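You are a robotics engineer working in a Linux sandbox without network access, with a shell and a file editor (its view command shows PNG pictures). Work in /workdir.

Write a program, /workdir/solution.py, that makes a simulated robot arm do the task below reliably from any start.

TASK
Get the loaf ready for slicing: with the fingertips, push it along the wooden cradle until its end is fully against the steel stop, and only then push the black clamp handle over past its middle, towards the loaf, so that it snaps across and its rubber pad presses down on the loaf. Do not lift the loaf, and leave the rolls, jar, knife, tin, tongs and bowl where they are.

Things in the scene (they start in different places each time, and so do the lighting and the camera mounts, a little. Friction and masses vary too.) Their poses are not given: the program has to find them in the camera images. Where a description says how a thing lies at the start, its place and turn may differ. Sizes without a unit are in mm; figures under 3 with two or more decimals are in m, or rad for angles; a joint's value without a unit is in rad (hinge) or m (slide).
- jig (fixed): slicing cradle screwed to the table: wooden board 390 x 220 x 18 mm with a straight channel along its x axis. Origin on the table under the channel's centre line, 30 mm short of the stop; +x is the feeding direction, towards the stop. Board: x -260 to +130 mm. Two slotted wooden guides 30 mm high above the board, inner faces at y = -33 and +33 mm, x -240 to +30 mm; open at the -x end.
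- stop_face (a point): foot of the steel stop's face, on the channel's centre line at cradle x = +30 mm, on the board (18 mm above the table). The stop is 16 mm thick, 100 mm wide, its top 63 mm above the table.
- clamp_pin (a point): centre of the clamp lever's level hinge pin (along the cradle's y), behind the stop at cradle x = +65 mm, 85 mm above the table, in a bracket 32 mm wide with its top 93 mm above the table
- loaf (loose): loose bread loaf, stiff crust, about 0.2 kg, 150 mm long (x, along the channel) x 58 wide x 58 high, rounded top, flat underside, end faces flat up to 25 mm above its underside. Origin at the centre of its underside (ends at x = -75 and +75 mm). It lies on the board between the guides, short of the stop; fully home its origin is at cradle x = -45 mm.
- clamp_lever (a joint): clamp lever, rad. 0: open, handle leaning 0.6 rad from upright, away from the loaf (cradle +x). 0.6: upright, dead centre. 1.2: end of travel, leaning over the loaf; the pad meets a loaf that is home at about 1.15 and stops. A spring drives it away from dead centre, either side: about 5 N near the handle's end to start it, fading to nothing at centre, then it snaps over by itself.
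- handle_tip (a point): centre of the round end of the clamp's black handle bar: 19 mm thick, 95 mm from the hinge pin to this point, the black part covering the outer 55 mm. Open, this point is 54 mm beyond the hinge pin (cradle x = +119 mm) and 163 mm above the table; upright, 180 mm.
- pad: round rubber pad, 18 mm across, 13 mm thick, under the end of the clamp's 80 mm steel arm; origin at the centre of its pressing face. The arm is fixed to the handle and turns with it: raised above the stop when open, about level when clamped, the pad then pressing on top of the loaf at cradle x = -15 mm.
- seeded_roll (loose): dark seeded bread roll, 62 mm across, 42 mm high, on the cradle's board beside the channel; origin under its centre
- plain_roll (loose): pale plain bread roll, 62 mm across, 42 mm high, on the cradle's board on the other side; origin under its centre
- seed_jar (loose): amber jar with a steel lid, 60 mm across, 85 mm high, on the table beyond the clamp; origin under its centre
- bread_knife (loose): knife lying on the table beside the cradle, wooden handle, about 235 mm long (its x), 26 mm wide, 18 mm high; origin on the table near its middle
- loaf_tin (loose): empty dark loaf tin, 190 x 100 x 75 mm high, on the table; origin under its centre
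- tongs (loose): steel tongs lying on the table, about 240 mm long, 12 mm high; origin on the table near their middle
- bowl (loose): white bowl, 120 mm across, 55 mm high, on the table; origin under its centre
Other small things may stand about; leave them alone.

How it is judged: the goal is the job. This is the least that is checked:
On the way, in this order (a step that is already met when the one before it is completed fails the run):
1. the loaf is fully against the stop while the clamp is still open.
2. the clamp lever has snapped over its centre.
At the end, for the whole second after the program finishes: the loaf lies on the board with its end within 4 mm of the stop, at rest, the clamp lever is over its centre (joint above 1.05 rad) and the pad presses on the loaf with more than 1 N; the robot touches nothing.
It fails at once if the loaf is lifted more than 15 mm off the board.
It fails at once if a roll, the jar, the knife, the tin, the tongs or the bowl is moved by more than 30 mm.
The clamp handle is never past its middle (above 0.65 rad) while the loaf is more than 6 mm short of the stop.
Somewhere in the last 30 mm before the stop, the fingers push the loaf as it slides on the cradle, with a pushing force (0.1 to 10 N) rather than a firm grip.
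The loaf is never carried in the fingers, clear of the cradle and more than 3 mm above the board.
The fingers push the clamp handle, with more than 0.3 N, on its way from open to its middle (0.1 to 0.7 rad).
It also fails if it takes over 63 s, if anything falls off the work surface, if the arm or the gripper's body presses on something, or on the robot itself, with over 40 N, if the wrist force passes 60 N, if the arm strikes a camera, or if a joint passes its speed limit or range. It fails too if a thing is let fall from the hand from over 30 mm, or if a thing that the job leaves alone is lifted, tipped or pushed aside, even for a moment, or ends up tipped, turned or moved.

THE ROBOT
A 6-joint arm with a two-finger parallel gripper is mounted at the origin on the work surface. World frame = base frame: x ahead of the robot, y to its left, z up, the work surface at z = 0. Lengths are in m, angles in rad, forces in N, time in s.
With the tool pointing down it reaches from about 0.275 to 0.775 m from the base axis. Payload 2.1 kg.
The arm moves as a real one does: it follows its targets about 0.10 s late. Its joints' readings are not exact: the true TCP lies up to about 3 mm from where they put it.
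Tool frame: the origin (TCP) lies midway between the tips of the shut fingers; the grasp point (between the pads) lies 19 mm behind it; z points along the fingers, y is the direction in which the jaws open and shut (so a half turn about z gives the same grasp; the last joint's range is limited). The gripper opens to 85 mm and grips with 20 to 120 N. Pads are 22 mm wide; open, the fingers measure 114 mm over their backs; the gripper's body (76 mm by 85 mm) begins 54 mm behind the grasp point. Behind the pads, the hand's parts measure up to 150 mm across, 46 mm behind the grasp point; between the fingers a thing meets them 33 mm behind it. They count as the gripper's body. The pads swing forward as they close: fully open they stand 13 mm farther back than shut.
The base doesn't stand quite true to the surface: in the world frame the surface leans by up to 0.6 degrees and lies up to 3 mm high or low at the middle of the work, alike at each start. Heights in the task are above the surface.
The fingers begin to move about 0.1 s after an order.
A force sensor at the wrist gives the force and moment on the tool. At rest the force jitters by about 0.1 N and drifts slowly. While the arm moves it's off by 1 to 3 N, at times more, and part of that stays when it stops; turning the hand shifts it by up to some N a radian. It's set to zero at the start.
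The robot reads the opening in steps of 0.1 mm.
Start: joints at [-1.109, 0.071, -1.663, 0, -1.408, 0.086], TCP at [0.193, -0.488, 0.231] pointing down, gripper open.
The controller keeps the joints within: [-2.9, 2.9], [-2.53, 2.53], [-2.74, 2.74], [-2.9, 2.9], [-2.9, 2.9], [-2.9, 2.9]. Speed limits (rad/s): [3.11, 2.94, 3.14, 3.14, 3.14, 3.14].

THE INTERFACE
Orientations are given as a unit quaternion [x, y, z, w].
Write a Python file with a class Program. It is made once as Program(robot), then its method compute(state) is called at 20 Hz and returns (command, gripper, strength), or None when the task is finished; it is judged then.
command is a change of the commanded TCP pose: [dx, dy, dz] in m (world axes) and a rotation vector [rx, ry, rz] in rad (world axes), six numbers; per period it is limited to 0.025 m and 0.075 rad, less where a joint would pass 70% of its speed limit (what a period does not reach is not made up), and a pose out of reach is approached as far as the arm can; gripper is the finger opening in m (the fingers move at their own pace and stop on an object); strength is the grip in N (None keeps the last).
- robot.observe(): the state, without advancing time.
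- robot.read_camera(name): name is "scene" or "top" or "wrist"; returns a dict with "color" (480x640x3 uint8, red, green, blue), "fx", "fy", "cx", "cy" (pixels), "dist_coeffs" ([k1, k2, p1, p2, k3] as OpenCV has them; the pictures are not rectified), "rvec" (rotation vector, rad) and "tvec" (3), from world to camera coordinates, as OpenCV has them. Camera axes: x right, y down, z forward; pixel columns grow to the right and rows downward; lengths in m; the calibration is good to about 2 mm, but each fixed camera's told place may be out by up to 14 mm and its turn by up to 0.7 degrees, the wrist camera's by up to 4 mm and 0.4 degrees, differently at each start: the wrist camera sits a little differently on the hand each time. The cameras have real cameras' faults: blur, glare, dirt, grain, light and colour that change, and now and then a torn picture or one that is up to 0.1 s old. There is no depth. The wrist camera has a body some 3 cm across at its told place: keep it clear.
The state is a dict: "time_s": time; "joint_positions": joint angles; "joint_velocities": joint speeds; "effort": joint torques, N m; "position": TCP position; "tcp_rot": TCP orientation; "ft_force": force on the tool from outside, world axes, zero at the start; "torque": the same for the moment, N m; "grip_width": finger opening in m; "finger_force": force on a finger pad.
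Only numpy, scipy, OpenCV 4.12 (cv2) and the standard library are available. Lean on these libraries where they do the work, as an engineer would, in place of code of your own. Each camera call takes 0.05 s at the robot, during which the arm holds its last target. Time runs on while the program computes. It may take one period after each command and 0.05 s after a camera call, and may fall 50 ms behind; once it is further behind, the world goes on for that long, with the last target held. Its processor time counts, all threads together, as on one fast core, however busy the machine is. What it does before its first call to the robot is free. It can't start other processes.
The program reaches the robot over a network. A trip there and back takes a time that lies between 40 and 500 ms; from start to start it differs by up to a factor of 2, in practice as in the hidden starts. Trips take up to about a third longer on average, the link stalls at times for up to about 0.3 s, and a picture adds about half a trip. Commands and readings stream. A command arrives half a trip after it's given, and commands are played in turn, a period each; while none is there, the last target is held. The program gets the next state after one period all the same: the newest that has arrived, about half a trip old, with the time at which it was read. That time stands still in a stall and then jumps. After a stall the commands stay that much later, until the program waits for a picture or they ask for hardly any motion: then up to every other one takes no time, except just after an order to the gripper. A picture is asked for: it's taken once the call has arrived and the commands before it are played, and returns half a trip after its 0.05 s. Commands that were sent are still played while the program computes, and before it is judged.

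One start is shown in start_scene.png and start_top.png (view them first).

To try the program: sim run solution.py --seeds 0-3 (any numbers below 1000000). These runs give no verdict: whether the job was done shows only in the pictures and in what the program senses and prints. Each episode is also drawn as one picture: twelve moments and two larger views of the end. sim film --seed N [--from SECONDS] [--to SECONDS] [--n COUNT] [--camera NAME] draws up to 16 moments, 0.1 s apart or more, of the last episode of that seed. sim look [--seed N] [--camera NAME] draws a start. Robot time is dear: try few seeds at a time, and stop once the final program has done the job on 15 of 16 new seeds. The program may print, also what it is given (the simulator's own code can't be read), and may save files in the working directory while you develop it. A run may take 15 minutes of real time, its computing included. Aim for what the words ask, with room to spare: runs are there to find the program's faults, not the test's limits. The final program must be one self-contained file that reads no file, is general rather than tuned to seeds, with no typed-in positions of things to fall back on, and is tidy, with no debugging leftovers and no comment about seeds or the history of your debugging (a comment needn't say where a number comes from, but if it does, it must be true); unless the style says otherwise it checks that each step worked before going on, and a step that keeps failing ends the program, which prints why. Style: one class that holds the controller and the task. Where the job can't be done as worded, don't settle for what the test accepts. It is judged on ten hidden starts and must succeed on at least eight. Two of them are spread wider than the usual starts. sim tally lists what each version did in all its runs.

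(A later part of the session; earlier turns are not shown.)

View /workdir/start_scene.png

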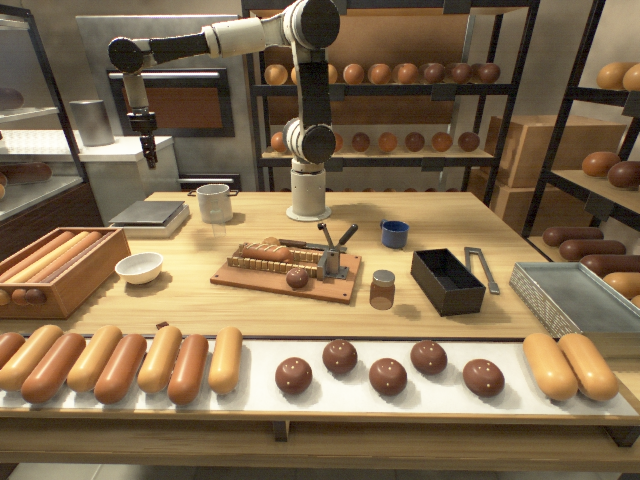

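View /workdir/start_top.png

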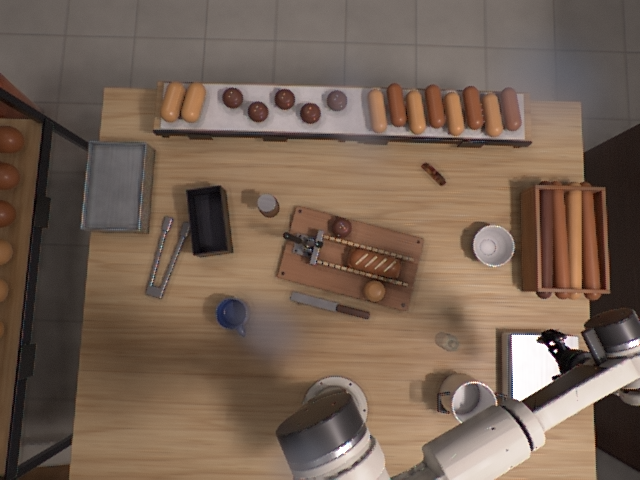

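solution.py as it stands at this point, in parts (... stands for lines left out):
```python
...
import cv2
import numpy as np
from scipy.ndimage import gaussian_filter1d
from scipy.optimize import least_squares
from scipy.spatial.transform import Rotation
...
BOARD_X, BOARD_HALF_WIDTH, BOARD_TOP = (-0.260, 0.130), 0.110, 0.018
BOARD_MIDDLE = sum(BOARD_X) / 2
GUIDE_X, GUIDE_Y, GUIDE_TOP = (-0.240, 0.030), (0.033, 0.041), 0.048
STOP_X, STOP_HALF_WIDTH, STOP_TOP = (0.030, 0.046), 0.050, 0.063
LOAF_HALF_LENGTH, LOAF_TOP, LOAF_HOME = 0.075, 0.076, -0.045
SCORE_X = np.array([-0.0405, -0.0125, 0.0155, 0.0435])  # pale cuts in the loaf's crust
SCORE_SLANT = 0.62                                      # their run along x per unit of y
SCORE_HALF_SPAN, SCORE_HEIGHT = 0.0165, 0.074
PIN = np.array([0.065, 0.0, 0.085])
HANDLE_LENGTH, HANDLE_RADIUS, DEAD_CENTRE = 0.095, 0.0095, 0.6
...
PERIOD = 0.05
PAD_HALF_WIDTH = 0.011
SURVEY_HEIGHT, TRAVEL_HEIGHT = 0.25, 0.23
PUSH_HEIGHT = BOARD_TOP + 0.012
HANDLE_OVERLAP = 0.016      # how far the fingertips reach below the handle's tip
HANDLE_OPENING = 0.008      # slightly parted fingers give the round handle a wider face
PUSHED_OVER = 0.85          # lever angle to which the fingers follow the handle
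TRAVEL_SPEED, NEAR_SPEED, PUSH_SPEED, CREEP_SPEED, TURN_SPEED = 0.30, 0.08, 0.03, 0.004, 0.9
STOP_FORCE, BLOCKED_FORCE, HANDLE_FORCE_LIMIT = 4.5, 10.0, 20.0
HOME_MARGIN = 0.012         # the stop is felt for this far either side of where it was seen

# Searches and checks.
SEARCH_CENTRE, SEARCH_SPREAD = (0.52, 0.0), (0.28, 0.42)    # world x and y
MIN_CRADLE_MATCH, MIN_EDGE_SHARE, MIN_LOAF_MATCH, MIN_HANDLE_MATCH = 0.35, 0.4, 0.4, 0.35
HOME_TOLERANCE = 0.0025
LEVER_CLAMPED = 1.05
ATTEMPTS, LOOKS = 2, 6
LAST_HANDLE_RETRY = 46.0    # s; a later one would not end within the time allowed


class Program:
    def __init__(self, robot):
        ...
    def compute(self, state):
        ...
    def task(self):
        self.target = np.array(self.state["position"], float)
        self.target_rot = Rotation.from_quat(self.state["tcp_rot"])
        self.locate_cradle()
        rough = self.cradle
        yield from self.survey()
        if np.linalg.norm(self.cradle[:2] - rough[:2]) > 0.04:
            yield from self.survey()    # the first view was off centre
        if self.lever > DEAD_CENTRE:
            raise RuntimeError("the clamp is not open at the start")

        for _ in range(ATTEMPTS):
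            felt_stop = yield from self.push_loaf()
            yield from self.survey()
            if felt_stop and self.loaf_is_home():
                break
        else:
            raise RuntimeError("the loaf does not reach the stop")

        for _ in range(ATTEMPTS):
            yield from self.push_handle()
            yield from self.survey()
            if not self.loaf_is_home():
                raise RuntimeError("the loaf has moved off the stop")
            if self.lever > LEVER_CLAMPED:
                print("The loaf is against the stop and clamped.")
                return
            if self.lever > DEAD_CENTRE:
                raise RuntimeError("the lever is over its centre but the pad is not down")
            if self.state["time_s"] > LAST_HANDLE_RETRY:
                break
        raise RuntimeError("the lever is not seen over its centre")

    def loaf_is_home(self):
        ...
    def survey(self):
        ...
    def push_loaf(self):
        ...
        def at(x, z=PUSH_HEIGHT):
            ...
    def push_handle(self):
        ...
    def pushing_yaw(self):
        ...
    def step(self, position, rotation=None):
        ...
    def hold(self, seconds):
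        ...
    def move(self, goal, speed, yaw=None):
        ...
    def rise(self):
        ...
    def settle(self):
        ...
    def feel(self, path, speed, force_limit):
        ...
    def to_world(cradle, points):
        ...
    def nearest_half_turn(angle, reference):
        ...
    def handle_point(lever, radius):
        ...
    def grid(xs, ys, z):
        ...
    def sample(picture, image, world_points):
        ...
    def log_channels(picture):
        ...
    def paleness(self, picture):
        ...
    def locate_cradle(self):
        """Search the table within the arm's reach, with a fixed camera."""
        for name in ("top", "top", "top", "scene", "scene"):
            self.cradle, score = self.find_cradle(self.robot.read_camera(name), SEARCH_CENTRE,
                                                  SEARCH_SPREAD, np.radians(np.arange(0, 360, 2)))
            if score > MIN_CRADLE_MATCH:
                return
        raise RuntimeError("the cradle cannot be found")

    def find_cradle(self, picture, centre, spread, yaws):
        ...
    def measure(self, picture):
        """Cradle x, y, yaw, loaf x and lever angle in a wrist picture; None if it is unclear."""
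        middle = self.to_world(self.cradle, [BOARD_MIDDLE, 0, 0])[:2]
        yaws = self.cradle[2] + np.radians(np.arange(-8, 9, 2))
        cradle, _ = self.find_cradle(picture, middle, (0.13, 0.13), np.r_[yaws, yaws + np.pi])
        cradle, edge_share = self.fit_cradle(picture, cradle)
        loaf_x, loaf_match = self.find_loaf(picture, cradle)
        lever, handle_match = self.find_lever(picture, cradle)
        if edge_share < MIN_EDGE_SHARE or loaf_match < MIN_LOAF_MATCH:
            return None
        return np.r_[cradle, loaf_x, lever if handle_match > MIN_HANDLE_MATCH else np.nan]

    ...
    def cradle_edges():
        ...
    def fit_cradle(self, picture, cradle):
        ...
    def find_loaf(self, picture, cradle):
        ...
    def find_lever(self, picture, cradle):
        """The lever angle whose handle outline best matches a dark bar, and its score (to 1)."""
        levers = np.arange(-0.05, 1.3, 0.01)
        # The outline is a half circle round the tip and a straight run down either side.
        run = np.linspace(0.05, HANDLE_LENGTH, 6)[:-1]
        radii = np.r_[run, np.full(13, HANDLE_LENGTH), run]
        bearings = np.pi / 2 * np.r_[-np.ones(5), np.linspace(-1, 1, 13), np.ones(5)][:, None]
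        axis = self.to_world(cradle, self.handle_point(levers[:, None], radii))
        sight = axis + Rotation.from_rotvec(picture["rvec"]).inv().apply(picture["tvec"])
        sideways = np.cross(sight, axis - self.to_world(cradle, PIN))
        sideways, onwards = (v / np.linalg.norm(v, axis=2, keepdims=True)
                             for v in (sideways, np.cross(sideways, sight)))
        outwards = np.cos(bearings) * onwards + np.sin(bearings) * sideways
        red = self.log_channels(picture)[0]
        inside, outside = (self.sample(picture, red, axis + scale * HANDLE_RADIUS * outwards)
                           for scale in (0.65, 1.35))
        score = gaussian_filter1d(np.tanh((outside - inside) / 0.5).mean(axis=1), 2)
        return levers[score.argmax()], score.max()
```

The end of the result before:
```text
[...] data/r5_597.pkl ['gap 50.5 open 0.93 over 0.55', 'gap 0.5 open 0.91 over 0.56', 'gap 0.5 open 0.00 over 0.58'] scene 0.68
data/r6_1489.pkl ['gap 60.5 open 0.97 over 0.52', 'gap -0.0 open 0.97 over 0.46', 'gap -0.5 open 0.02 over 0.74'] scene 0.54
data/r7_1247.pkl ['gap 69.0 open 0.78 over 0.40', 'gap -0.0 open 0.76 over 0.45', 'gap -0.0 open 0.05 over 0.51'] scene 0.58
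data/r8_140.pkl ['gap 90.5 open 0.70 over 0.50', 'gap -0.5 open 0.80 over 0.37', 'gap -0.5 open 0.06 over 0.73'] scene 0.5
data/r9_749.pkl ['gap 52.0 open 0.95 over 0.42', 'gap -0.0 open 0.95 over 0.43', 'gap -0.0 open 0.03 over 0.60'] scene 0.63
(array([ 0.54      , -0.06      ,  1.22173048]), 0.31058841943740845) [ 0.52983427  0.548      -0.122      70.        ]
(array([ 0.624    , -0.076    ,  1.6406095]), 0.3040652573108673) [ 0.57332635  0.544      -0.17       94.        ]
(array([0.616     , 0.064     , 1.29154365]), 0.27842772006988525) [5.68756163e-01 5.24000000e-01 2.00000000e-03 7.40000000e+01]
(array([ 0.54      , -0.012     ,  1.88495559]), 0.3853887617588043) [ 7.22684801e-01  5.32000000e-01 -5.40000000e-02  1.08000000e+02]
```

```bash
cd /workdir; python3 - <<'E'
s=open('solution.py').read()
def rep(a,b):
    global s
    assert a in s,a
    s=s.replace(a,b)
rep('''        if self.lever > DEAD_CENTRE:
            raise RuntimeError("the clamp is not open at the start")

        for''','''
        for''')
rep('''        return levers[score.argmax()], score.max()''','''        # The raised pad can pass for a clamped handle, so a match on the open side comes first.
        for side in (levers < DEAD_CENTRE, levers >= DEAD_CENTRE):
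            if score[side].max() > MIN_HANDLE_MATCH:
                return levers[side][score[side].argmax()]
        return np.nan''')
rep("best matches a dark bar, and its score (to 1).","best matches a dark bar; NaN if none does.")
rep("        lever, handle_match = self.find_lever(picture, cradle)\n","")
rep("lever if handle_match > MIN_HANDLE_MATCH else np.nan]","self.find_lever(picture, cradle)]")
rep("= 0.35, 0.4, 0.4, 0.35","= 0.3, 0.4, 0.4, 0.3")
rep('''with a fixed camera."""
        for name in ("top", "top", "top", "scene", "scene"):
            self.cradle, score = self.find_cradle(self.robot.read_camera(name), SEARCH_CENTRE,''','''with the top camera."""
        for _ in range(LOOKS):
            self.cradle, score = self.find_cradle(self.robot.read_camera("top"), SEARCH_CENTRE,''')
open('solution.py','w').write(s)
E
cat solution.py; sim run solution.py --seeds 2000-2003
```

```text
"""Push the loaf along the slicing cradle to its stop, then snap the clamp over it.

The top camera finds the cradle roughly. The wrist camera, held above it, then measures
the cradle, the loaf and the lever, and is brought back there to check each step.
Lengths are in m, angles in rad, forces in N. Points are in the cradle's frame unless
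they are called world points.
"""
import cv2
import numpy as np
from scipy.ndimage import gaussian_filter1d
from scipy.optimize import least_squares
from scipy.spatial.transform import Rotation

# The cradle, the loaf and the clamp.
BOARD_X, BOARD_HALF_WIDTH, BOARD_TOP = (-0.260, 0.130), 0.110, 0.018
BOARD_MIDDLE = sum(BOARD_X) / 2
GUIDE_X, GUIDE_Y, GUIDE_TOP = (-0.240, 0.030), (0.033, 0.041), 0.048
STOP_X, STOP_HALF_WIDTH, STOP_TOP = (0.030, 0.046), 0.050, 0.063
LOAF_HALF_LENGTH, LOAF_TOP, LOAF_HOME = 0.075, 0.076, -0.045
SCORE_X = np.array([-0.0405, -0.0125, 0.0155, 0.0435])  # pale cuts in the loaf's crust
SCORE_SLANT = 0.62                                      # their run along x per unit of y
SCORE_HALF_SPAN, SCORE_HEIGHT = 0.0165, 0.074
PIN = np.array([0.065, 0.0, 0.085])
HANDLE_LENGTH, HANDLE_RADIUS, DEAD_CENTRE = 0.095, 0.0095, 0.6

# The hand and its motions.
PERIOD = 0.05
PAD_HALF_WIDTH = 0.011
SURVEY_HEIGHT, TRAVEL_HEIGHT = 0.25, 0.23
PUSH_HEIGHT = BOARD_TOP + 0.012
HANDLE_OVERLAP = 0.016      # how far the fingertips reach below the handle's tip
HANDLE_OPENING = 0.008      # slightly parted fingers give the round handle a wider face
PUSHED_OVER = 0.85          # lever angle to which the fingers follow the handle
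TRAVEL_SPEED, NEAR_SPEED, PUSH_SPEED, CREEP_SPEED, TURN_SPEED = 0.30, 0.08, 0.03, 0.004, 0.9
STOP_FORCE, BLOCKED_FORCE, HANDLE_FORCE_LIMIT = 4.5, 10.0, 20.0
HOME_MARGIN = 0.012         # the stop is felt for this far either side of where it was seen

# Searches and checks.
SEARCH_CENTRE, SEARCH_SPREAD = (0.52, 0.0), (0.28, 0.42)    # world x and y
MIN_CRADLE_MATCH, MIN_EDGE_SHARE, MIN_LOAF_MATCH, MIN_HANDLE_MATCH = 0.3, 0.4, 0.4, 0.3
HOME_TOLERANCE = 0.0025
LEVER_CLAMPED = 1.05
ATTEMPTS, LOOKS = 2, 6
LAST_HANDLE_RETRY = 46.0    # s; a later one would not end within the time allowed


class Program:
    def __init__(self, robot):
        self.robot = robot
        self.state = None
        self.fresh = True           # whether the state is newer than the one before it
        self.target = None          # commanded TCP position, world
        self.target_rot = None
        self.opening = 0.0
        self.cradle = None          # world x, y and yaw of the cradle's frame
        self.loaf_x = None
        self.lever = None           # NaN when the handle could not be made out
        self.steps = self.task()

    def compute(self, state):
        self.fresh = self.state is None or state["time_s"] > self.state["time_s"]
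        self.state = state
        try:
            command = next(self.steps, None)
        except RuntimeError as reason:
            print(f"Giving up: {reason}.")
            return None
        return None if command is None else (command, self.opening, None)

    # ------------------------------------------------------------------ the task

    def task(self):
        self.target = np.array(self.state["position"], float)
        self.target_rot = Rotation.from_quat(self.state["tcp_rot"])
        self.locate_cradle()
        rough = self.cradle
        yield from self.survey()
        if np.linalg.norm(self.cradle[:2] - rough[:2]) > 0.04:
            yield from self.survey()    # the first view was off centre

        for _ in range(ATTEMPTS):
            felt_stop = yield from self.push_loaf()
            yield from self.survey()
            if felt_stop and self.loaf_is_home():
                break
        else:
            raise RuntimeError("the loaf does not reach the stop")

        for _ in range(ATTEMPTS):
            yield from self.push_handle()
            yield from self.survey()
            if not self.loaf_is_home():
                raise RuntimeError("the loaf has moved off the stop")
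            if self.lever > LEVER_CLAMPED:
                print("The loaf is against the stop and clamped.")
                return
            if self.lever > DEAD_CENTRE:
                raise RuntimeError("the lever is over its centre but the pad is not down")
            if self.state["time_s"] > LAST_HANDLE_RETRY:
                break
        raise RuntimeError("the lever is not seen over its centre")

    def loaf_is_home(self):
        return LOAF_HOME - self.loaf_x < HOME_TOLERANCE

    def survey(self):
        """Measure cradle, loaf and lever from above, until two pictures agree."""
        spot = self.to_world(self.cradle, [BOARD_MIDDLE + 0.03, 0, SURVEY_HEIGHT])
        yaw = self.nearest_half_turn(self.cradle[2] + np.pi / 2, np.arctan2(spot[1], spot[0]))
        # Standing back towards the base keeps the fingers from hiding the board.
        spot -= 0.03 * np.array([np.cos(yaw), np.sin(yaw), 0])
        yield from self.move(spot, TRAVEL_SPEED, yaw)
        yield from self.settle()
        agreement = np.array([0.002, 0.002, 0.01, 0.002])   # cradle x, y, yaw and loaf x
        seen = []
        for _ in range(LOOKS):
            yield from self.hold(0.15)
            view = self.measure(self.robot.read_camera("wrist"))
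            if view is None:
                continue
            for earlier in seen:
                if np.all(np.abs(view - earlier)[:4] < agreement):
                    *self.cradle, self.loaf_x, self.lever = (view + earlier) / 2
                    print(f"{self.state['time_s']:.1f} s: gap between loaf and stop "
                          f"{1000 * (LOAF_HOME - self.loaf_x):.1f} mm, lever {self.lever:.2f} rad")
                    return
            seen.append(view)
        raise RuntimeError("the wrist camera gives no clear view of the cradle and the loaf")

    def push_loaf(self):
        """Slide the loaf along the channel; tell whether the stop was felt."""
        behind = LOAF_HALF_LENGTH + PAD_HALF_WIDTH
        touch, home = self.loaf_x - behind, LOAF_HOME - behind
        # Come down well behind the loaf, but over the board if there is room.
        start = np.clip(BOARD_X[0] + PAD_HALF_WIDTH, touch - 0.035, touch - 0.012)

        def at(x, z=PUSH_HEIGHT):
            return self.to_world(self.cradle, [x, 0, z])

        self.opening = 0.0
        yield from self.move(at(start, TRAVEL_HEIGHT), TRAVEL_SPEED, self.pushing_yaw())
        yield from self.move(at(start, LOAF_TOP + 0.02), TRAVEL_SPEED)
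        yield from self.settle()
        felt_stop = False
        blocked = yield from self.feel([at(start)], 1.5 * PUSH_SPEED, BLOCKED_FORCE)
        if not blocked:
            blocked = yield from self.feel([at(home - HOME_MARGIN)], PUSH_SPEED, BLOCKED_FORCE)
            if not blocked:
                felt_stop = yield from self.feel([at(home + HOME_MARGIN)], CREEP_SPEED, STOP_FORCE)
            yield from self.move(self.target + at(-0.012) - at(0), NEAR_SPEED)
        if not felt_stop:
            print("The fingers were blocked on the way." if blocked else "The stop was not felt.")
        yield from self.rise()
        return felt_stop

    def push_handle(self):
        """Follow the handle's tip along its arc, from behind, to well past dead centre."""
        reach = np.array([HANDLE_RADIUS + PAD_HALF_WIDTH, 0, -HANDLE_OVERLAP])
        arc = self.handle_point(np.linspace(0, PUSHED_OVER, 18), HANDLE_LENGTH) + reach
        start = self.to_world(self.cradle, arc[0] + [0.02, 0, 0])
        self.opening = HANDLE_OPENING
        yield from self.move([*start[:2], TRAVEL_HEIGHT], TRAVEL_SPEED, self.pushing_yaw())
        yield from self.settle()
        blocked = yield from self.feel([start], 1.5 * PUSH_SPEED, BLOCKED_FORCE)
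        if not blocked:
            blocked = yield from self.feel(self.to_world(self.cradle, arc), PUSH_SPEED,
                                           HANDLE_FORCE_LIMIT)
            # Leave the way the fingers came, in case the handle is still leaning on them.
            yield from self.move(start if blocked else self.target + 0.2 * (start - self.target),
                                 NEAR_SPEED)
        if blocked:
            print("The fingers were blocked at the handle.")
        yield from self.rise()

    def pushing_yaw(self):
        """Hand yaw with the jaws across the channel, within the last joint's range."""
        bearing = np.arctan2(self.cradle[1], self.cradle[0])
        return self.nearest_half_turn(self.cradle[2], bearing - np.pi / 4)

    # ------------------------------------------------------------------ motion

    def step(self, position, rotation=None):
        """The command that takes the commanded pose to the given world pose."""
        rotation = self.target_rot if rotation is None else rotation
        command = np.r_[position - self.target, (rotation * self.target_rot.inv()).as_rotvec()]
        self.target, self.target_rot = np.array(position), rotation
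        return command

    def hold(self, seconds):
        for _ in range(round(seconds / PERIOD)):
            yield np.zeros(6)

    def move(self, goal, speed, yaw=None):
        """Go smoothly along a straight line to a world point, the tool pointing down."""
        origin, origin_rot = self.target, self.target_rot
        shift, turn = np.asarray(goal) - origin, np.zeros(3)
        if yaw is not None:
            turn = (Rotation.from_euler("xz", [np.pi, yaw]) * origin_rot.inv()).as_rotvec()
        seconds = np.pi / 2 * max(np.linalg.norm(shift) / speed,
                                  np.linalg.norm(turn) / TURN_SPEED, 0.2)
        phase = np.linspace(0, np.pi, int(np.ceil(seconds / PERIOD)) + 1)[1:]
        for share in (1 - np.cos(phase)) / 2:
            yield self.step(origin + share * shift, Rotation.from_rotvec(share * turn) * origin_rot)

    def rise(self):
        yield from self.move([*self.target[:2], TRAVEL_HEIGHT], TRAVEL_SPEED)

    def settle(self):
        """Wait until the arm stands at the commanded pose."""
        for _ in range(round(3.0 / PERIOD)):
            off = np.linalg.norm(self.state["position"] - self.target)
            turned = (Rotation.from_quat(self.state["tcp_rot"]) * self.target_rot.inv()).magnitude()
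            if off < 0.002 and turned < 0.01 and np.abs(self.state["joint_velocities"]).max() < 0.02:
                return
            yield np.zeros(6)
        raise RuntimeError("the arm does not reach its target")

    def feel(self, path, speed, force_limit):
        """Follow world points; stop and return True once the force against the motion has
        risen by the limit. The hand waits whenever the readings stall."""
        unloaded = np.array(self.state["ft_force"])
        for goal in path:
            origin = self.target
            length = np.linalg.norm(goal - origin)
            for point in np.linspace(origin, goal, int(np.ceil(length / speed / PERIOD)) + 1)[1:]:
                while not self.fresh:
                    yield np.zeros(6)
                if (unloaded - self.state["ft_force"]) @ (goal - origin) > force_limit * length:
                    return True
                yield self.step(point)
        yield from self.settle()
        return False

    # ------------------------------------------------------------------ geometry

    @staticmethod
    def to_world(cradle, points):
        x, y, yaw = cradle
        return np.asarray(points) @ Rotation.from_euler("z", yaw).as_matrix().T + [x, y, 0]

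    @staticmethod
    def nearest_half_turn(angle, reference):
        return angle + np.pi * np.round((reference - angle) / np.pi)

    @staticmethod
    def handle_point(lever, radius):
        """Points on the handle's axis; lever angles and radii broadcast together."""
        lean = DEAD_CENTRE - lever
        x, z = radius * np.sin(lean), radius * np.cos(lean)
        return PIN + np.stack([x, np.zeros_like(x), z], axis=-1)

    @staticmethod
    def grid(xs, ys, z):
        """Level grid of points, with rows along y and columns along x."""
        x, y = np.meshgrid(xs, ys)
        return np.dstack([x, y, np.full_like(x, z)])

    # ------------------------------------------------------------------ vision

    @staticmethod
    def sample(picture, image, world_points):
        """An image's values where an array of world points appears in the picture."""
        matrix = np.array([[picture["fx"], 0, picture["cx"]],
                           [0, picture["fy"], picture["cy"]], [0, 0, 1.0]])
        pixels = cv2.projectPoints(world_points.reshape(-1, 3), picture["rvec"], picture["tvec"],
                                   matrix, picture["dist_coeffs"])[0]
        pixels = pixels.reshape(len(world_points), -1, 2).astype(np.float32)
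        values = cv2.remap(image, pixels, None, cv2.INTER_LINEAR, borderMode=cv2.BORDER_REPLICATE)
        return values.reshape(world_points.shape[:-1])

    @staticmethod
    def log_channels(picture):
        """Logarithms of red, green and blue, whose contrasts depend little on the light."""
        smooth = cv2.GaussianBlur(picture["color"].astype(np.float32), (0, 0), 0.8)
        return cv2.split(np.log(smooth + 10))

    def paleness(self, picture):
        """Low on the red-brown board and crust, high on table, guides, steel and scores."""
        red, green, _ = self.log_channels(picture)
        return 1.5 * green - red

    def locate_cradle(self):
        """Search the table within the arm's reach, with the top camera."""
        for _ in range(LOOKS):
            self.cradle, score = self.find_cradle(self.robot.read_camera("top"), SEARCH_CENTRE,
                                                  SEARCH_SPREAD, np.radians(np.arange(0, 360, 2)))
            if score > MIN_CRADLE_MATCH:
                return
        raise RuntimeError("the cradle cannot be found")

    def find_cradle(self, picture, centre, spread, yaws):
        """Rough pose of the cradle near a world point, and how well its edges match (to 1)."""
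        cell, margin = 0.004, 72
        xs, ys = (c + cell * np.arange(-n, n + 1)
                  for c, n in zip(centre, np.rint(np.divide(spread, cell)) + margin))
        pale = self.paleness(picture)
        points, normals = self.cradle_edges()
        # One plan view of the picture's edge directions for each height that has edges.
        slopes = {}
        for height in np.unique(points[:, 2]):
            plan = self.sample(picture, pale, self.grid(xs, ys, height))
            slope = np.dstack(np.gradient(plan)[::-1])
            slopes[height] = slope / (np.linalg.norm(slope, axis=2, keepdims=True) + 0.03)
        best_pose, best_score = None, -np.inf
        for yaw in yaws:
            columns, rows, _ = np.rint(self.to_world([0, 0, yaw], points) / cell).astype(int).T
            directions = self.to_world([0, 0, yaw], normals)[:, :2]
            match = 0
            for height, slope in slopes.items():
                level = points[:, 2] == height
                template = np.zeros((2 * margin + 1, 2 * margin + 1, 2), np.float32)
                np.add.at(template, (rows[level] + margin, columns[level] + margin), directions[level])
                match = match + cv2.matchTemplate(slope, template, cv2.TM_CCORR)
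            _, score, _, (column, row) = cv2.minMaxLoc(match / len(points))
            if score > best_score:
                best_pose, best_score = np.array([xs[column + margin], ys[row + margin], yaw]), score
        return best_pose, best_score

    def measure(self, picture):
        """Cradle x, y, yaw, loaf x and lever angle in a wrist picture; None if it is unclear."""
        middle = self.to_world(self.cradle, [BOARD_MIDDLE, 0, 0])[:2]
        yaws = self.cradle[2] + np.radians(np.arange(-8, 9, 2))
        cradle, _ = self.find_cradle(picture, middle, (0.13, 0.13), np.r_[yaws, yaws + np.pi])
        cradle, edge_share = self.fit_cradle(picture, cradle)
        loaf_x, loaf_match = self.find_loaf(picture, cradle)
        if edge_share < MIN_EDGE_SHARE or loaf_match < MIN_LOAF_MATCH:
            return None
        return np.r_[cradle, loaf_x, self.find_lever(picture, cradle)]

    @staticmethod
    def cradle_edges():
        """Points on the cradle's upper edges and, for each, the direction to its paler side."""
        along, across = np.eye(3)[:2]
        lines = []
        for end, sign in zip(BOARD_X, (-1, 1)):
            lines.append(([end, -0.1, BOARD_TOP], [end, 0.1, BOARD_TOP], sign * along, 20))
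        for face, sign in zip(STOP_X, (1, -1)):
            lines.append(([face, -0.045, STOP_TOP], [face, 0.045, STOP_TOP], sign * along, 30))
        for side in (-1, 1):
            for xs, y, z, sign in ((BOARD_X, BOARD_HALF_WIDTH, BOARD_TOP, 1),
                                   (GUIDE_X, GUIDE_Y[0], GUIDE_TOP, 1),
                                   (GUIDE_X, GUIDE_Y[1], GUIDE_TOP, -1)):
                lines.append(([xs[0] + 0.005, side * y, z], [xs[1] - 0.01, side * y, z],
                              side * sign * across, 40))
        points = np.vstack([np.linspace(a, b, count) for a, b, _, count in lines])
        normals = np.vstack([np.tile(normal, (count, 1)) for _, _, normal, count in lines])
        return points, normals

    def fit_cradle(self, picture, cradle):
        """Refine the pose on the cradle's edges; also give the share of them that fits."""
        pale = self.paleness(picture)
        points, normals = self.cradle_edges()
        for reach in (0.009, 0.006, 0.005):
            offsets = np.arange(-reach, reach, 0.00025)
            probes = self.to_world(cradle, points[:, None] + offsets[:, None] * normals[:, None])
            rise = gaussian_filter1d(self.sample(picture, pale, probes), 3, order=1, mode="nearest")
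            found = probes[np.arange(len(points)), rise.argmax(axis=1)]
            directions = self.to_world([0, 0, cradle[2]], normals)
            fit = least_squares(
                lambda pose: np.sum((self.to_world(pose, points) - found) * directions, axis=1),
                cradle, loss="cauchy", f_scale=0.0015, x_scale=[1, 1, 5], gtol=1e-12)
            cradle = fit.x
        return cradle, np.mean(np.abs(fit.fun) < 0.002)

    def find_loaf(self, picture, cradle):
        """The loaf's x from the scores in its crust, and their correlation with the pattern."""
        cell = 0.0005
        xs = np.arange(BOARD_X[0], LOAF_HOME + LOAF_HALF_LENGTH + 0.005, cell)
        strip = self.grid(xs, np.arange(-0.028, 0.0281, cell), SCORE_HEIGHT)
        crust = self.sample(picture, self.paleness(picture), self.to_world(cradle, strip))
        crust -= gaussian_filter1d(crust, 0.012 / cell, axis=1)
        patch = self.grid(np.arange(-0.062, 0.0621, cell), np.arange(-0.023, 0.0231, cell), 0)
        x, y = patch[..., :1], patch[..., 1:2]
        nearest_y = np.clip(y, -SCORE_HALF_SPAN, SCORE_HALF_SPAN)
        apart = np.hypot(x - SCORE_X - SCORE_SLANT * nearest_y, y - nearest_y)
        pattern = np.exp(-0.5 * (apart / 0.0025) ** 2).sum(axis=2).astype(np.float32)
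        match = cv2.matchTemplate(crust, pattern, cv2.TM_CCOEFF_NORMED)
        _, peak, _, (column, _) = cv2.minMaxLoc(match)
        return xs[column] - x[0, 0, 0], peak

    def find_lever(self, picture, cradle):
        """The lever angle whose handle outline best matches a dark bar; NaN if none does."""
        levers = np.arange(-0.05, 1.3, 0.01)
        # The outline is a half circle round the tip and a straight run down either side.
        run = np.linspace(0.05, HANDLE_LENGTH, 6)[:-1]
        radii = np.r_[run, np.full(13, HANDLE_LENGTH), run]
        bearings = np.pi / 2 * np.r_[-np.ones(5), np.linspace(-1, 1, 13), np.ones(5)][:, None]
        axis = self.to_world(cradle, self.handle_point(levers[:, None], radii))
        sight = axis + Rotation.from_rotvec(picture["rvec"]).inv().apply(picture["tvec"])
        sideways = np.cross(sight, axis - self.to_world(cradle, PIN))
        sideways, onwards = (v / np.linalg.norm(v, axis=2, keepdims=True)
                             for v in (sideways, np.cross(sideways, sight)))
        outwards = np.cos(bearings) * onwards + np.sin(bearings) * sideways
        red = self.log_channels(picture)[0]
        inside, outside = (self.sample(picture, red, axis + scale * HANDLE_RADIUS * outwards)
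                           for scale in (0.65, 1.35))
        score = gaussian_filter1d(np.tanh((outside - inside) / 0.5).mean(axis=1), 2)
        # The raised pad can pass for a clamped handle, so a match on the open side comes first.
        for side in (levers < DEAD_CENTRE, levers >= DEAD_CENTRE):
            if score[side].max() > MIN_HANDLE_MATCH:
                return levers[side][score[side].argmax()]
        return np.nan
seed 2000: ran (41.51 s, 3.73 s of it while the program computed)
  peaks (forces smoothed over 0.04 s; joint_speed as a share of its limit): {'wrist_N': 9.42, 'joint_speed': 0.33}
  printed:
    7.3 s: gap between loaf and stop 60.0 mm, lever 0.07 rad
    25.5 s: gap between loaf and stop 0.5 mm, lever 0.08 rad
    39.8 s: gap between loaf and stop 0.5 mm, lever 1.12 rad
    The loaf is against the stop and clamped.
seed 2001: ran (40.48 s, 3.85 s of it while the program computed)
  peaks (forces smoothed over 0.04 s; joint_speed as a share of its limit): {'wrist_N': 8.58, 'joint_speed': 0.34}
  printed:
    6.7 s: gap between loaf and stop 71.5 mm, lever -0.05 rad
    24.4 s: gap between loaf and stop -0.0 mm, lever -0.05 rad
    38.8 s: gap between loaf and stop -0.0 mm, lever 1.14 rad
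    The loaf is against the stop and clamped.
seed 2002: ran (40.23 s, 3.67 s of it while the program computed)
  peaks (forces smoothed over 0.04 s; joint_speed as a share of its limit): {'wrist_N': 9.62, 'joint_speed': 0.33}
  printed:
    6.8 s: gap between loaf and stop 56.5 mm, lever 0.04 rad
    24.1 s: gap between loaf and stop -0.0 mm, lever 0.06 rad
    38.6 s: gap between loaf and stop -0.5 mm, lever 1.14 rad
    The loaf is against the stop and clamped.
seed 2003: ran (38.9 s, 3.71 s of it while the program computed)
  peaks (forces smoothed over 0.04 s; joint_speed as a share of its limit): {'wrist_N': 10.61, 'joint_speed': 0.34}
  printed:
    6.7 s: gap between loaf and stop 40.0 mm, lever 0.01 rad
    23.2 s: gap between loaf and stop -0.8 mm, lever 0.01 rad
    37.2 s: gap between loaf and stop -1.0 mm, lever 1.14 rad
    The loaf is against the stop and clamped.
seed 2000 drawn, picture: /workdir/pics/film_16_2000.png
seed 2001 drawn, picture: /workdir/pics/film_16_2001.png
seed 2002 drawn, picture: /workdir/pics/film_16_2002.png
seed 2003 drawn, picture: /workdir/pics/film_16_2003.png
4 run
```

```bash
cd /workdir; cat > dev/kin.py <<'E'
import pickle,glob,numpy as np
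np.set_printoptions(precision=3,suppress=True)
L=np.vstack([pickle.load(open(f,'rb'))['log'] for f in glob.glob('data/r*.pkl')])
q=L[:,13:]; r=np.hypot(L[:,1],L[:,2]); z=L[:,3]
print(r.max(), q[r.argmax()], z[r.argmax()])
for s in (1,-1):
  a=q[:,1]; b=q[:,1]+s*q[:,2]
  A=np.c_[np.sin(a),np.cos(a),np.sin(b),np.cos(b),a*0+1]
  for y in (r,z):
    c=np.linalg.lstsq(A,y,rcond=None)[0]; print(s,c,np.std(A@c-y))
E
python3 dev/kin.py
```

```text
0.756861789832652 [-0.454  0.847 -0.929 -0.001 -1.362  0.975] 0.09427341907616901
1 [0.034 0.016 0.04  0.162 0.545] 0.006063745755356627
1 [-0.822  0.86   0.251  0.449 -0.319] 0.012334156064082414
-1 [ 0.345 -0.002  0.5    0.001  0.01 ] 0.0003749185058209937
-1 [ 0.     0.346  0.     0.505 -0.033] 1.8426216279246092e-05
```

```bash
cd /workdir; python3 - <<'E'
s=open('solution.py').read()
def rep(a,b):
    global s
    assert a in s,a
    s=s.replace(a,b)
rep("STOP_X, STOP_HALF_WIDTH, STOP_TOP = (0.030, 0.046), 0.050, 0.063","STOP_X, STOP_TOP = (0.030, 0.046), 0.063")
rep("SURVEY_HEIGHT, TRAVEL_HEIGHT = 0.25, 0.23","SURVEY_HEIGHT, ABOVE_HANDLE, ABOVE_LOAF = 0.25, 0.23, LOAF_TOP + 0.04")
rep('''        yield from self.move(at(start, TRAVEL_HEIGHT), TRAVEL_SPEED, self.pushing_yaw())
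        yield from self.move(at(start, LOAF_TOP + 0.02), TRAVEL_SPEED)
''','''        yield from self.move(at(start, ABOVE_LOAF), TRAVEL_SPEED, self.pushing_yaw())
''')
rep('''        yield from self.rise()
        return felt_stop''','''        yield from self.rise(ABOVE_LOAF)
        return felt_stop''')
rep("yield from self.rise()","yield from self.rise(ABOVE_HANDLE)")
rep("[*start[:2], TRAVEL_HEIGHT]","[*start[:2], ABOVE_HANDLE]")
rep("def rise(self):","def rise(self, height):")
rep("[*self.target[:2], TRAVEL_HEIGHT]","[*self.target[:2], height]")
rep("# the stop is felt for this far either side of where it was seen","# the creep spans this much either side of the seen stop")
rep('''                np.add.at(template, (rows[level] + margin, columns[level] + margin), directions[level])
''','''                np.add.at(template, (rows[level], columns[level]), directions[level])
''')
rep('''            columns, rows, _ = np.rint(self.to_world([0, 0, yaw], points) / cell).astype(int).T
''','''            cells = np.rint(self.to_world([0, 0, yaw], points) / cell).astype(int)
            columns, rows, _ = cells.T + margin
''')
rep('''                best_pose, best_score = np.array([xs[column + margin], ys[row + margin], yaw]), score
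''','''                best_pose = np.array([xs[column + margin], ys[row + margin], yaw])
                best_score = score
''')
open('solution.py','w').write(s)
E
sim run solution.py --seeds 3000-3003
```

```text
seed 3000: ran (40.87 s, 3.62 s of it while the program computed)
  peaks (forces smoothed over 0.04 s; joint_speed as a share of its limit): {'wrist_N': 15.0, 'joint_speed': 0.33}
  printed:
    6.6 s: gap between loaf and stop 78.2 mm, lever 0.05 rad
    25.1 s: gap between loaf and stop -1.0 mm, lever 0.10 rad
    39.2 s: gap between loaf and stop -1.0 mm, lever 1.13 rad
    The loaf is against the stop and clamped.
seed 3001: ran (41.99 s, 3.71 s of it while the program computed)
  peaks (forces smoothed over 0.04 s; joint_speed as a share of its limit): {'wrist_N': 13.01, 'joint_speed': 0.34}
  printed:
    7.0 s: gap between loaf and stop 92.5 mm, lever 0.05 rad
    25.7 s: gap between loaf and stop 0.5 mm, lever 0.05 rad
    40.3 s: gap between loaf and stop 0.2 mm, lever 1.12 rad
    The loaf is against the stop and clamped.
seed 3002: ran (41.34 s, 3.53 s of it while the program computed)
  peaks (forces smoothed over 0.04 s; joint_speed as a share of its limit): {'wrist_N': 11.77, 'joint_speed': 0.33}
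  printed:
    7.2 s: gap between loaf and stop 86.0 mm, lever 0.07 rad
    25.3 s: gap between loaf and stop -0.0 mm, lever 0.07 rad
    39.7 s: gap between loaf and stop -0.0 mm, lever 1.12 rad
    The loaf is against the stop and clamped.
seed 3003: ran (40.86 s, 3.73 s of it while the program computed)
  peaks (forces smoothed over 0.04 s; joint_speed as a share of its limit): {'wrist_N': 10.33, 'joint_speed': 0.34}
  printed:
    7.1 s: gap between loaf and stop 86.5 mm, lever 0.05 rad
    24.7 s: gap between loaf and stop -0.0 mm, lever 0.06 rad
    39.1 s: gap between loaf and stop -0.0 mm, lever 1.14 rad
    The loaf is against the stop and clamped.
seed 3000 drawn, picture: /workdir/pics/film_20_3000.png
seed 3001 drawn, picture: /workdir/pics/film_20_3001.png
seed 3002 drawn, picture: /workdir/pics/film_20_3002.png
seed 3003 drawn, picture: /workdir/pics/film_20_3003.png
4 run
```

```bash
cd /workdir; sim film --seed 3000 --from 29.5 --to 35.5 --n 12 --camera scene; sim film --seed 3001 --from 9 --to 23 --n 12 --camera wrist
```

```text
picture: /workdir/pics/part_0_3000.png
picture: /workdir/pics/part_1_3001.png
```

View /workdir/pics/part_0_3000.png

View /workdir/pics/part_1_3001.png

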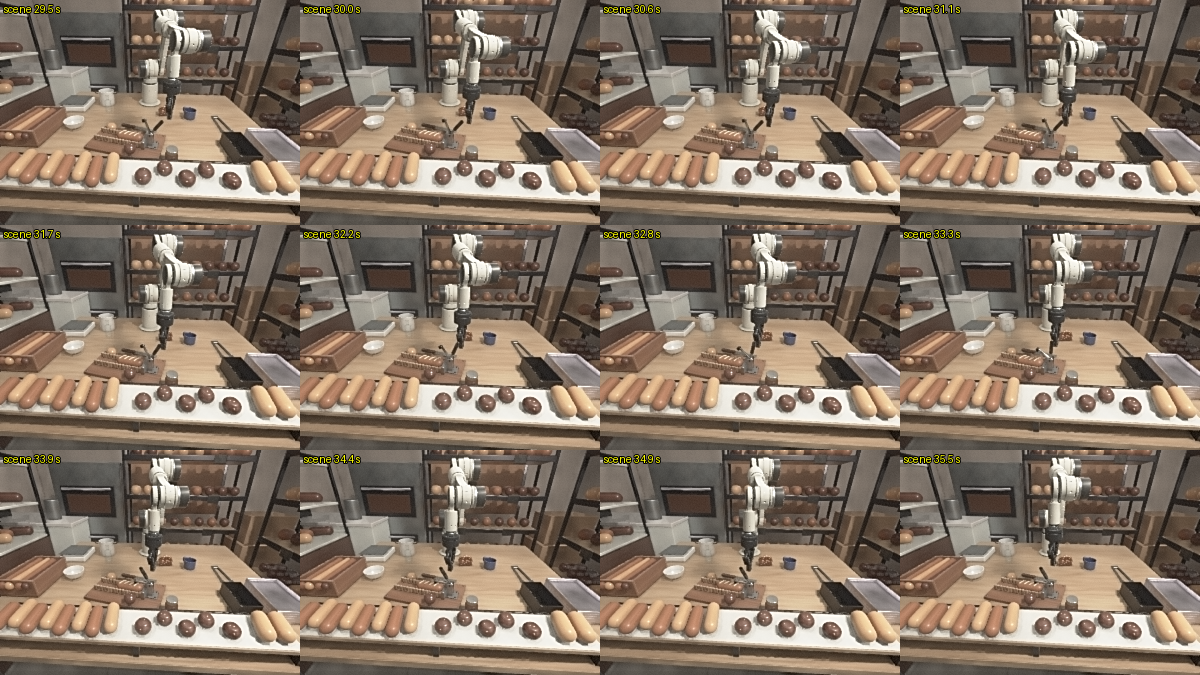

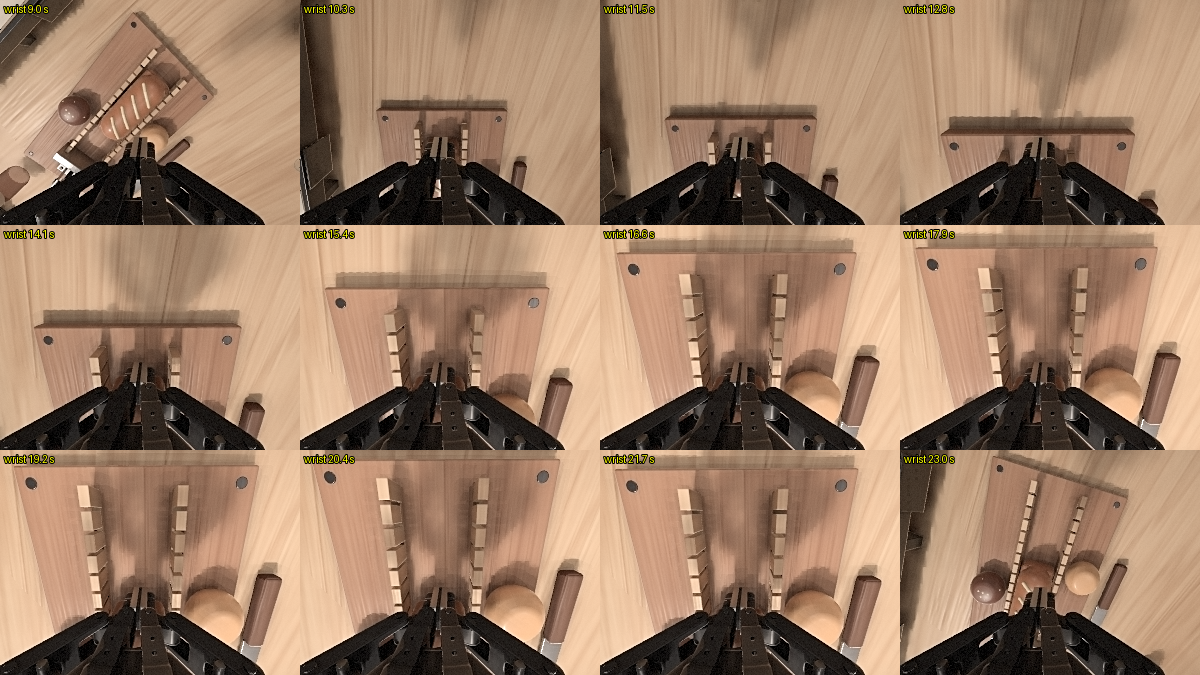

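```bash
cd /workdir; sim run solution.py --seeds 3004-3009 | grep -v drawn; sim run solution.py --seeds 3010-3015 | grep -v drawn; sim tally
python3 - <<'E'
import cv2,glob,numpy as np
T=[cv2.resize(cv2.imread(glob.glob(f'pics/film_*_{s}.png')[0])[675:,:600],(480,360)) for s in range(3000,3016)]
cv2.imwrite('/tmp/m.png',np.vstack([np.hstack(T[i:i+4]) for i in range(0,16,4)]))
E
```

View /tmp/m.png

```text
seed 3004: ran (40.14 s, 3.72 s of it while the program computed)
  peaks (forces smoothed over 0.04 s; joint_speed as a share of its limit): {'wrist_N': 14.02, 'joint_speed': 0.34}
  printed:
    6.8 s: gap between loaf and stop 81.0 mm, lever 0.09 rad
    24.4 s: gap between loaf and stop -0.0 mm, lever 0.09 rad
    38.5 s: gap between loaf and stop -0.0 mm, lever 1.12 rad
    The loaf is against the stop and clamped.
seed 3005: ran (39.78 s, 3.72 s of it while the program computed)
  peaks (forces smoothed over 0.04 s; joint_speed as a share of its limit): {'wrist_N': 13.77, 'joint_speed': 0.34}
  printed:
    6.4 s: gap between loaf and stop 50.0 mm, lever -0.05 rad
    23.5 s: gap between loaf and stop -0.0 mm, lever -0.05 rad
    38.1 s: gap between loaf and stop -0.3 mm, lever 1.13 rad
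    The loaf is against the stop and clamped.
seed 3006: ran (40.09 s, 4.06 s of it while the program computed)
  peaks (forces smoothed over 0.04 s; joint_speed as a share of its limit): {'wrist_N': 10.62, 'joint_speed': 0.34}
  printed:
    7.2 s: gap between loaf and stop 57.7 mm, lever -0.05 rad
    23.6 s: gap between loaf and stop 1.0 mm, lever -0.04 rad
    38.4 s: gap between loaf and stop 1.0 mm, lever 1.12 rad
    The loaf is against the stop and clamped.
seed 3007: ran (40.06 s, 3.8 s of it while the program computed)
  peaks (forces smoothed over 0.04 s; joint_speed as a share of its limit): {'wrist_N': 10.67, 'joint_speed': 0.33}
  printed:
    7.1 s: gap between loaf and stop 76.0 mm, lever 0.03 rad
    24.4 s: gap between loaf and stop 1.0 mm, lever 0.03 rad
    38.4 s: gap between loaf and stop 1.0 mm, lever 1.12 rad
    The loaf is against the stop and clamped.
seed 3008: ran (41.07 s, 3.85 s of it while the program computed)
  peaks (forces smoothed over 0.04 s; joint_speed as a share of its limit): {'wrist_N': 20.97, 'joint_speed': 0.36}
  printed:
    6.5 s: gap between loaf and stop 80.5 mm, lever 0.01 rad
    25.1 s: gap between loaf and stop 1.0 mm, lever 0.01 rad
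    39.4 s: gap between loaf and stop 0.5 mm, lever 1.12 rad
    The loaf is against the stop and clamped.
seed 3009: ran (38.92 s, 3.79 s of it while the program computed)
  peaks (forces smoothed over 0.04 s; joint_speed as a share of its limit): {'wrist_N': 8.47, 'joint_speed': 0.35}
  printed:
    5.8 s: gap between loaf and stop 79.0 mm, lever 0.00 rad
    23.1 s: gap between loaf and stop 0.5 mm, lever 0.00 rad
    37.3 s: gap between loaf and stop 0.5 mm, lever 1.13 rad
    The loaf is against the stop and clamped.
6 run
seed 3010: ran (40.6 s, 3.97 s of it while the program computed)
  peaks (forces smoothed over 0.04 s; joint_speed as a share of its limit): {'wrist_N': 9.87, 'joint_speed': 0.34}
  printed:
    6.8 s: gap between loaf and stop 83.0 mm, lever -0.01 rad
    24.4 s: gap between loaf and stop 1.0 mm, lever -0.01 rad
    38.9 s: gap between loaf and stop 1.0 mm, lever 1.12 rad
    The loaf is against the stop and clamped.
seed 3011: ran (39.71 s, 3.8 s of it while the program computed)
  peaks (forces smoothed over 0.04 s; joint_speed as a share of its limit): {'wrist_N': 10.1, 'joint_speed': 0.34}
  printed:
    6.9 s: gap between loaf and stop 68.5 mm, lever 0.01 rad
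    24.1 s: gap between loaf and stop 0.5 mm, lever 0.04 rad
    38.1 s: gap between loaf and stop 0.5 mm, lever 1.12 rad
    The loaf is against the stop and clamped.
seed 3012: ran (38.1 s, 3.81 s of it while the program computed)
  peaks (forces smoothed over 0.04 s; joint_speed as a share of its limit): {'wrist_N': 10.64, 'joint_speed': 0.34}
  printed:
    6.3 s: gap between loaf and stop 55.5 mm, lever 0.06 rad
    22.3 s: gap between loaf and stop 1.2 mm, lever 0.06 rad
    36.4 s: gap between loaf and stop 1.0 mm, lever 1.14 rad
    The loaf is against the stop and clamped.
seed 3013: ran (39.62 s, 3.74 s of it while the program computed)
  peaks (forces smoothed over 0.04 s; joint_speed as a share of its limit): {'wrist_N': 9.32, 'joint_speed': 0.33}
  printed:
    6.8 s: gap between loaf and stop 57.0 mm, lever 0.03 rad
    23.1 s: gap between loaf and stop 0.5 mm, lever 0.03 rad
    37.9 s: gap between loaf and stop 0.5 mm, lever 1.14 rad
    The loaf is against the stop and clamped.
seed 3014: ran (39.83 s, 3.71 s of it while the program computed)
  peaks (forces smoothed over 0.04 s; joint_speed as a share of its limit): {'wrist_N': 10.9, 'joint_speed': 0.35}
  printed:
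    6.5 s: gap between loaf and stop 86.0 mm, lever 0.01 rad
    23.8 s: gap between loaf and stop 1.5 mm, lever 0.02 rad
    38.1 s: gap between loaf and stop 1.2 mm, lever 1.13 rad
    The loaf is against the stop and clamped.
seed 3015: ran (40.15 s, 3.78 s of it while the program computed)
  peaks (forces smoothed over 0.04 s; joint_speed as a share of its limit): {'wrist_N': 13.03, 'joint_speed': 0.34}
  printed:
    6.7 s: gap between loaf and stop 63.5 mm, lever -0.05 rad
    24.1 s: gap between loaf and stop 1.0 mm, lever -0.05 rad
    38.5 s: gap between loaf and stop 0.5 mm, lever 1.12 rad
    The loaf is against the stop and clamped.
6 run
version 1, dev/probe.py: 1 runs, on seeds 0; peak wrist force 0 N, highest fall 0 mm, largest shift of a thing to be left alone 0 mm
version 2, dev/collect.py: 4 runs, on seeds 0-3; peak wrist force 0 N, highest fall 0 mm, largest shift of a thing to be left alone 0 mm
version 3, dev/logged.py: 2 runs, on seeds 0-1; peak wrist force 11 N, highest fall 0 mm, largest shift of a thing to be left alone 0 mm
version 4, dev/logged.py: 5 runs, on seeds 112,114-115,118,129; peak wrist force 14 N, highest fall 0 mm, largest shift of a thing to be left alone 0 mm
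version 5, solution.py: 4 runs, on seeds 2000-2003; peak wrist force 11 N, highest fall 0 mm, largest shift of a thing to be left alone 0 mm
version 6, solution.py as it stands: 16 runs, on seeds 3000-3015; peak wrist force 21 N, highest fall 0 mm, largest shift of a thing to be left alone 0 mm
```

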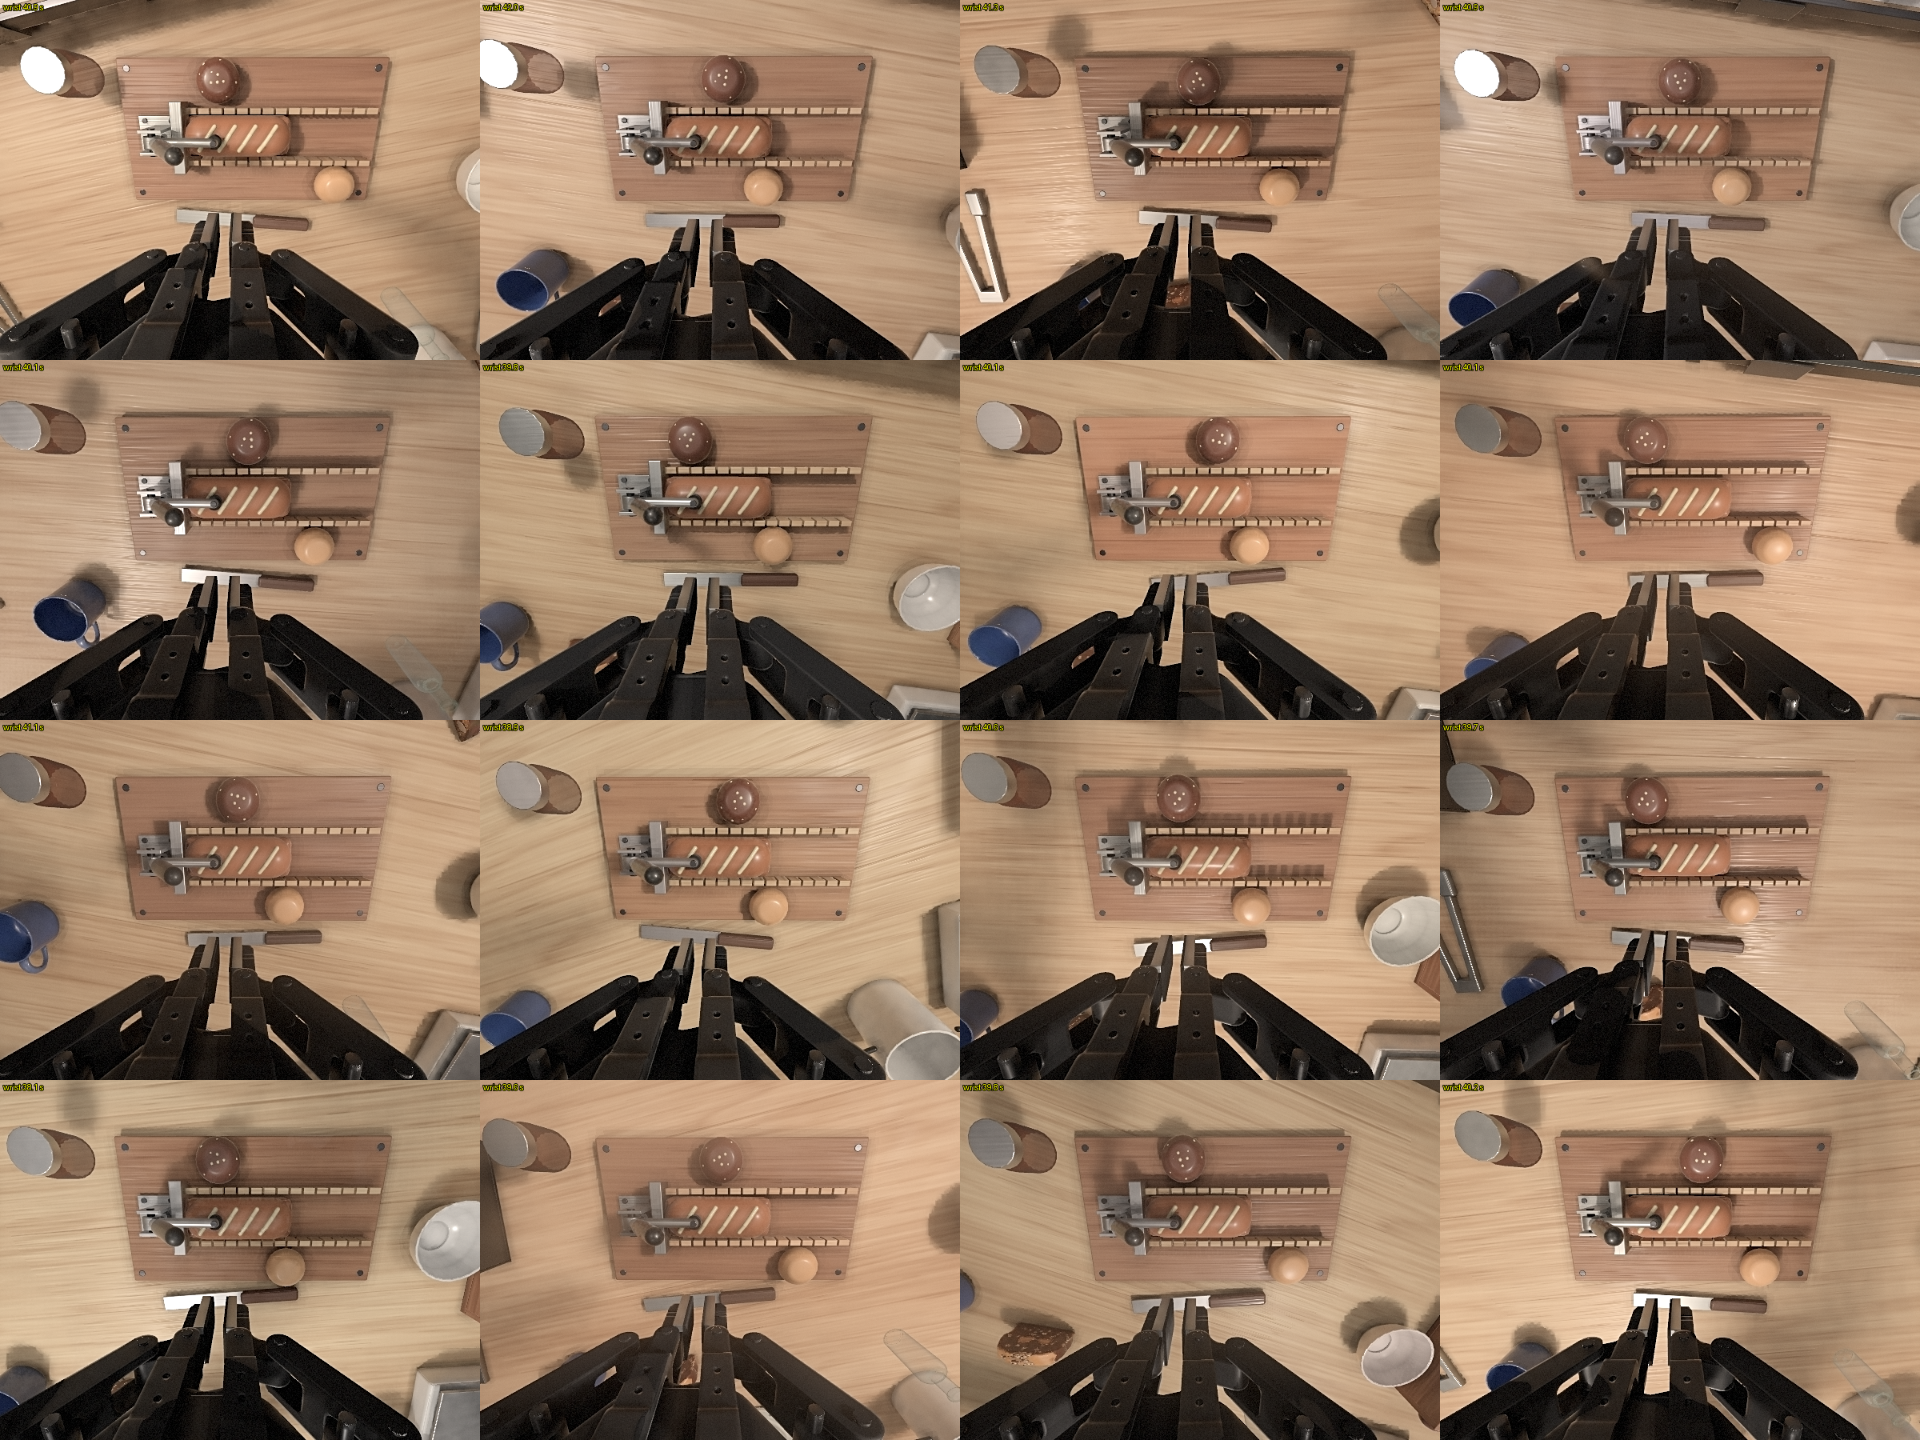

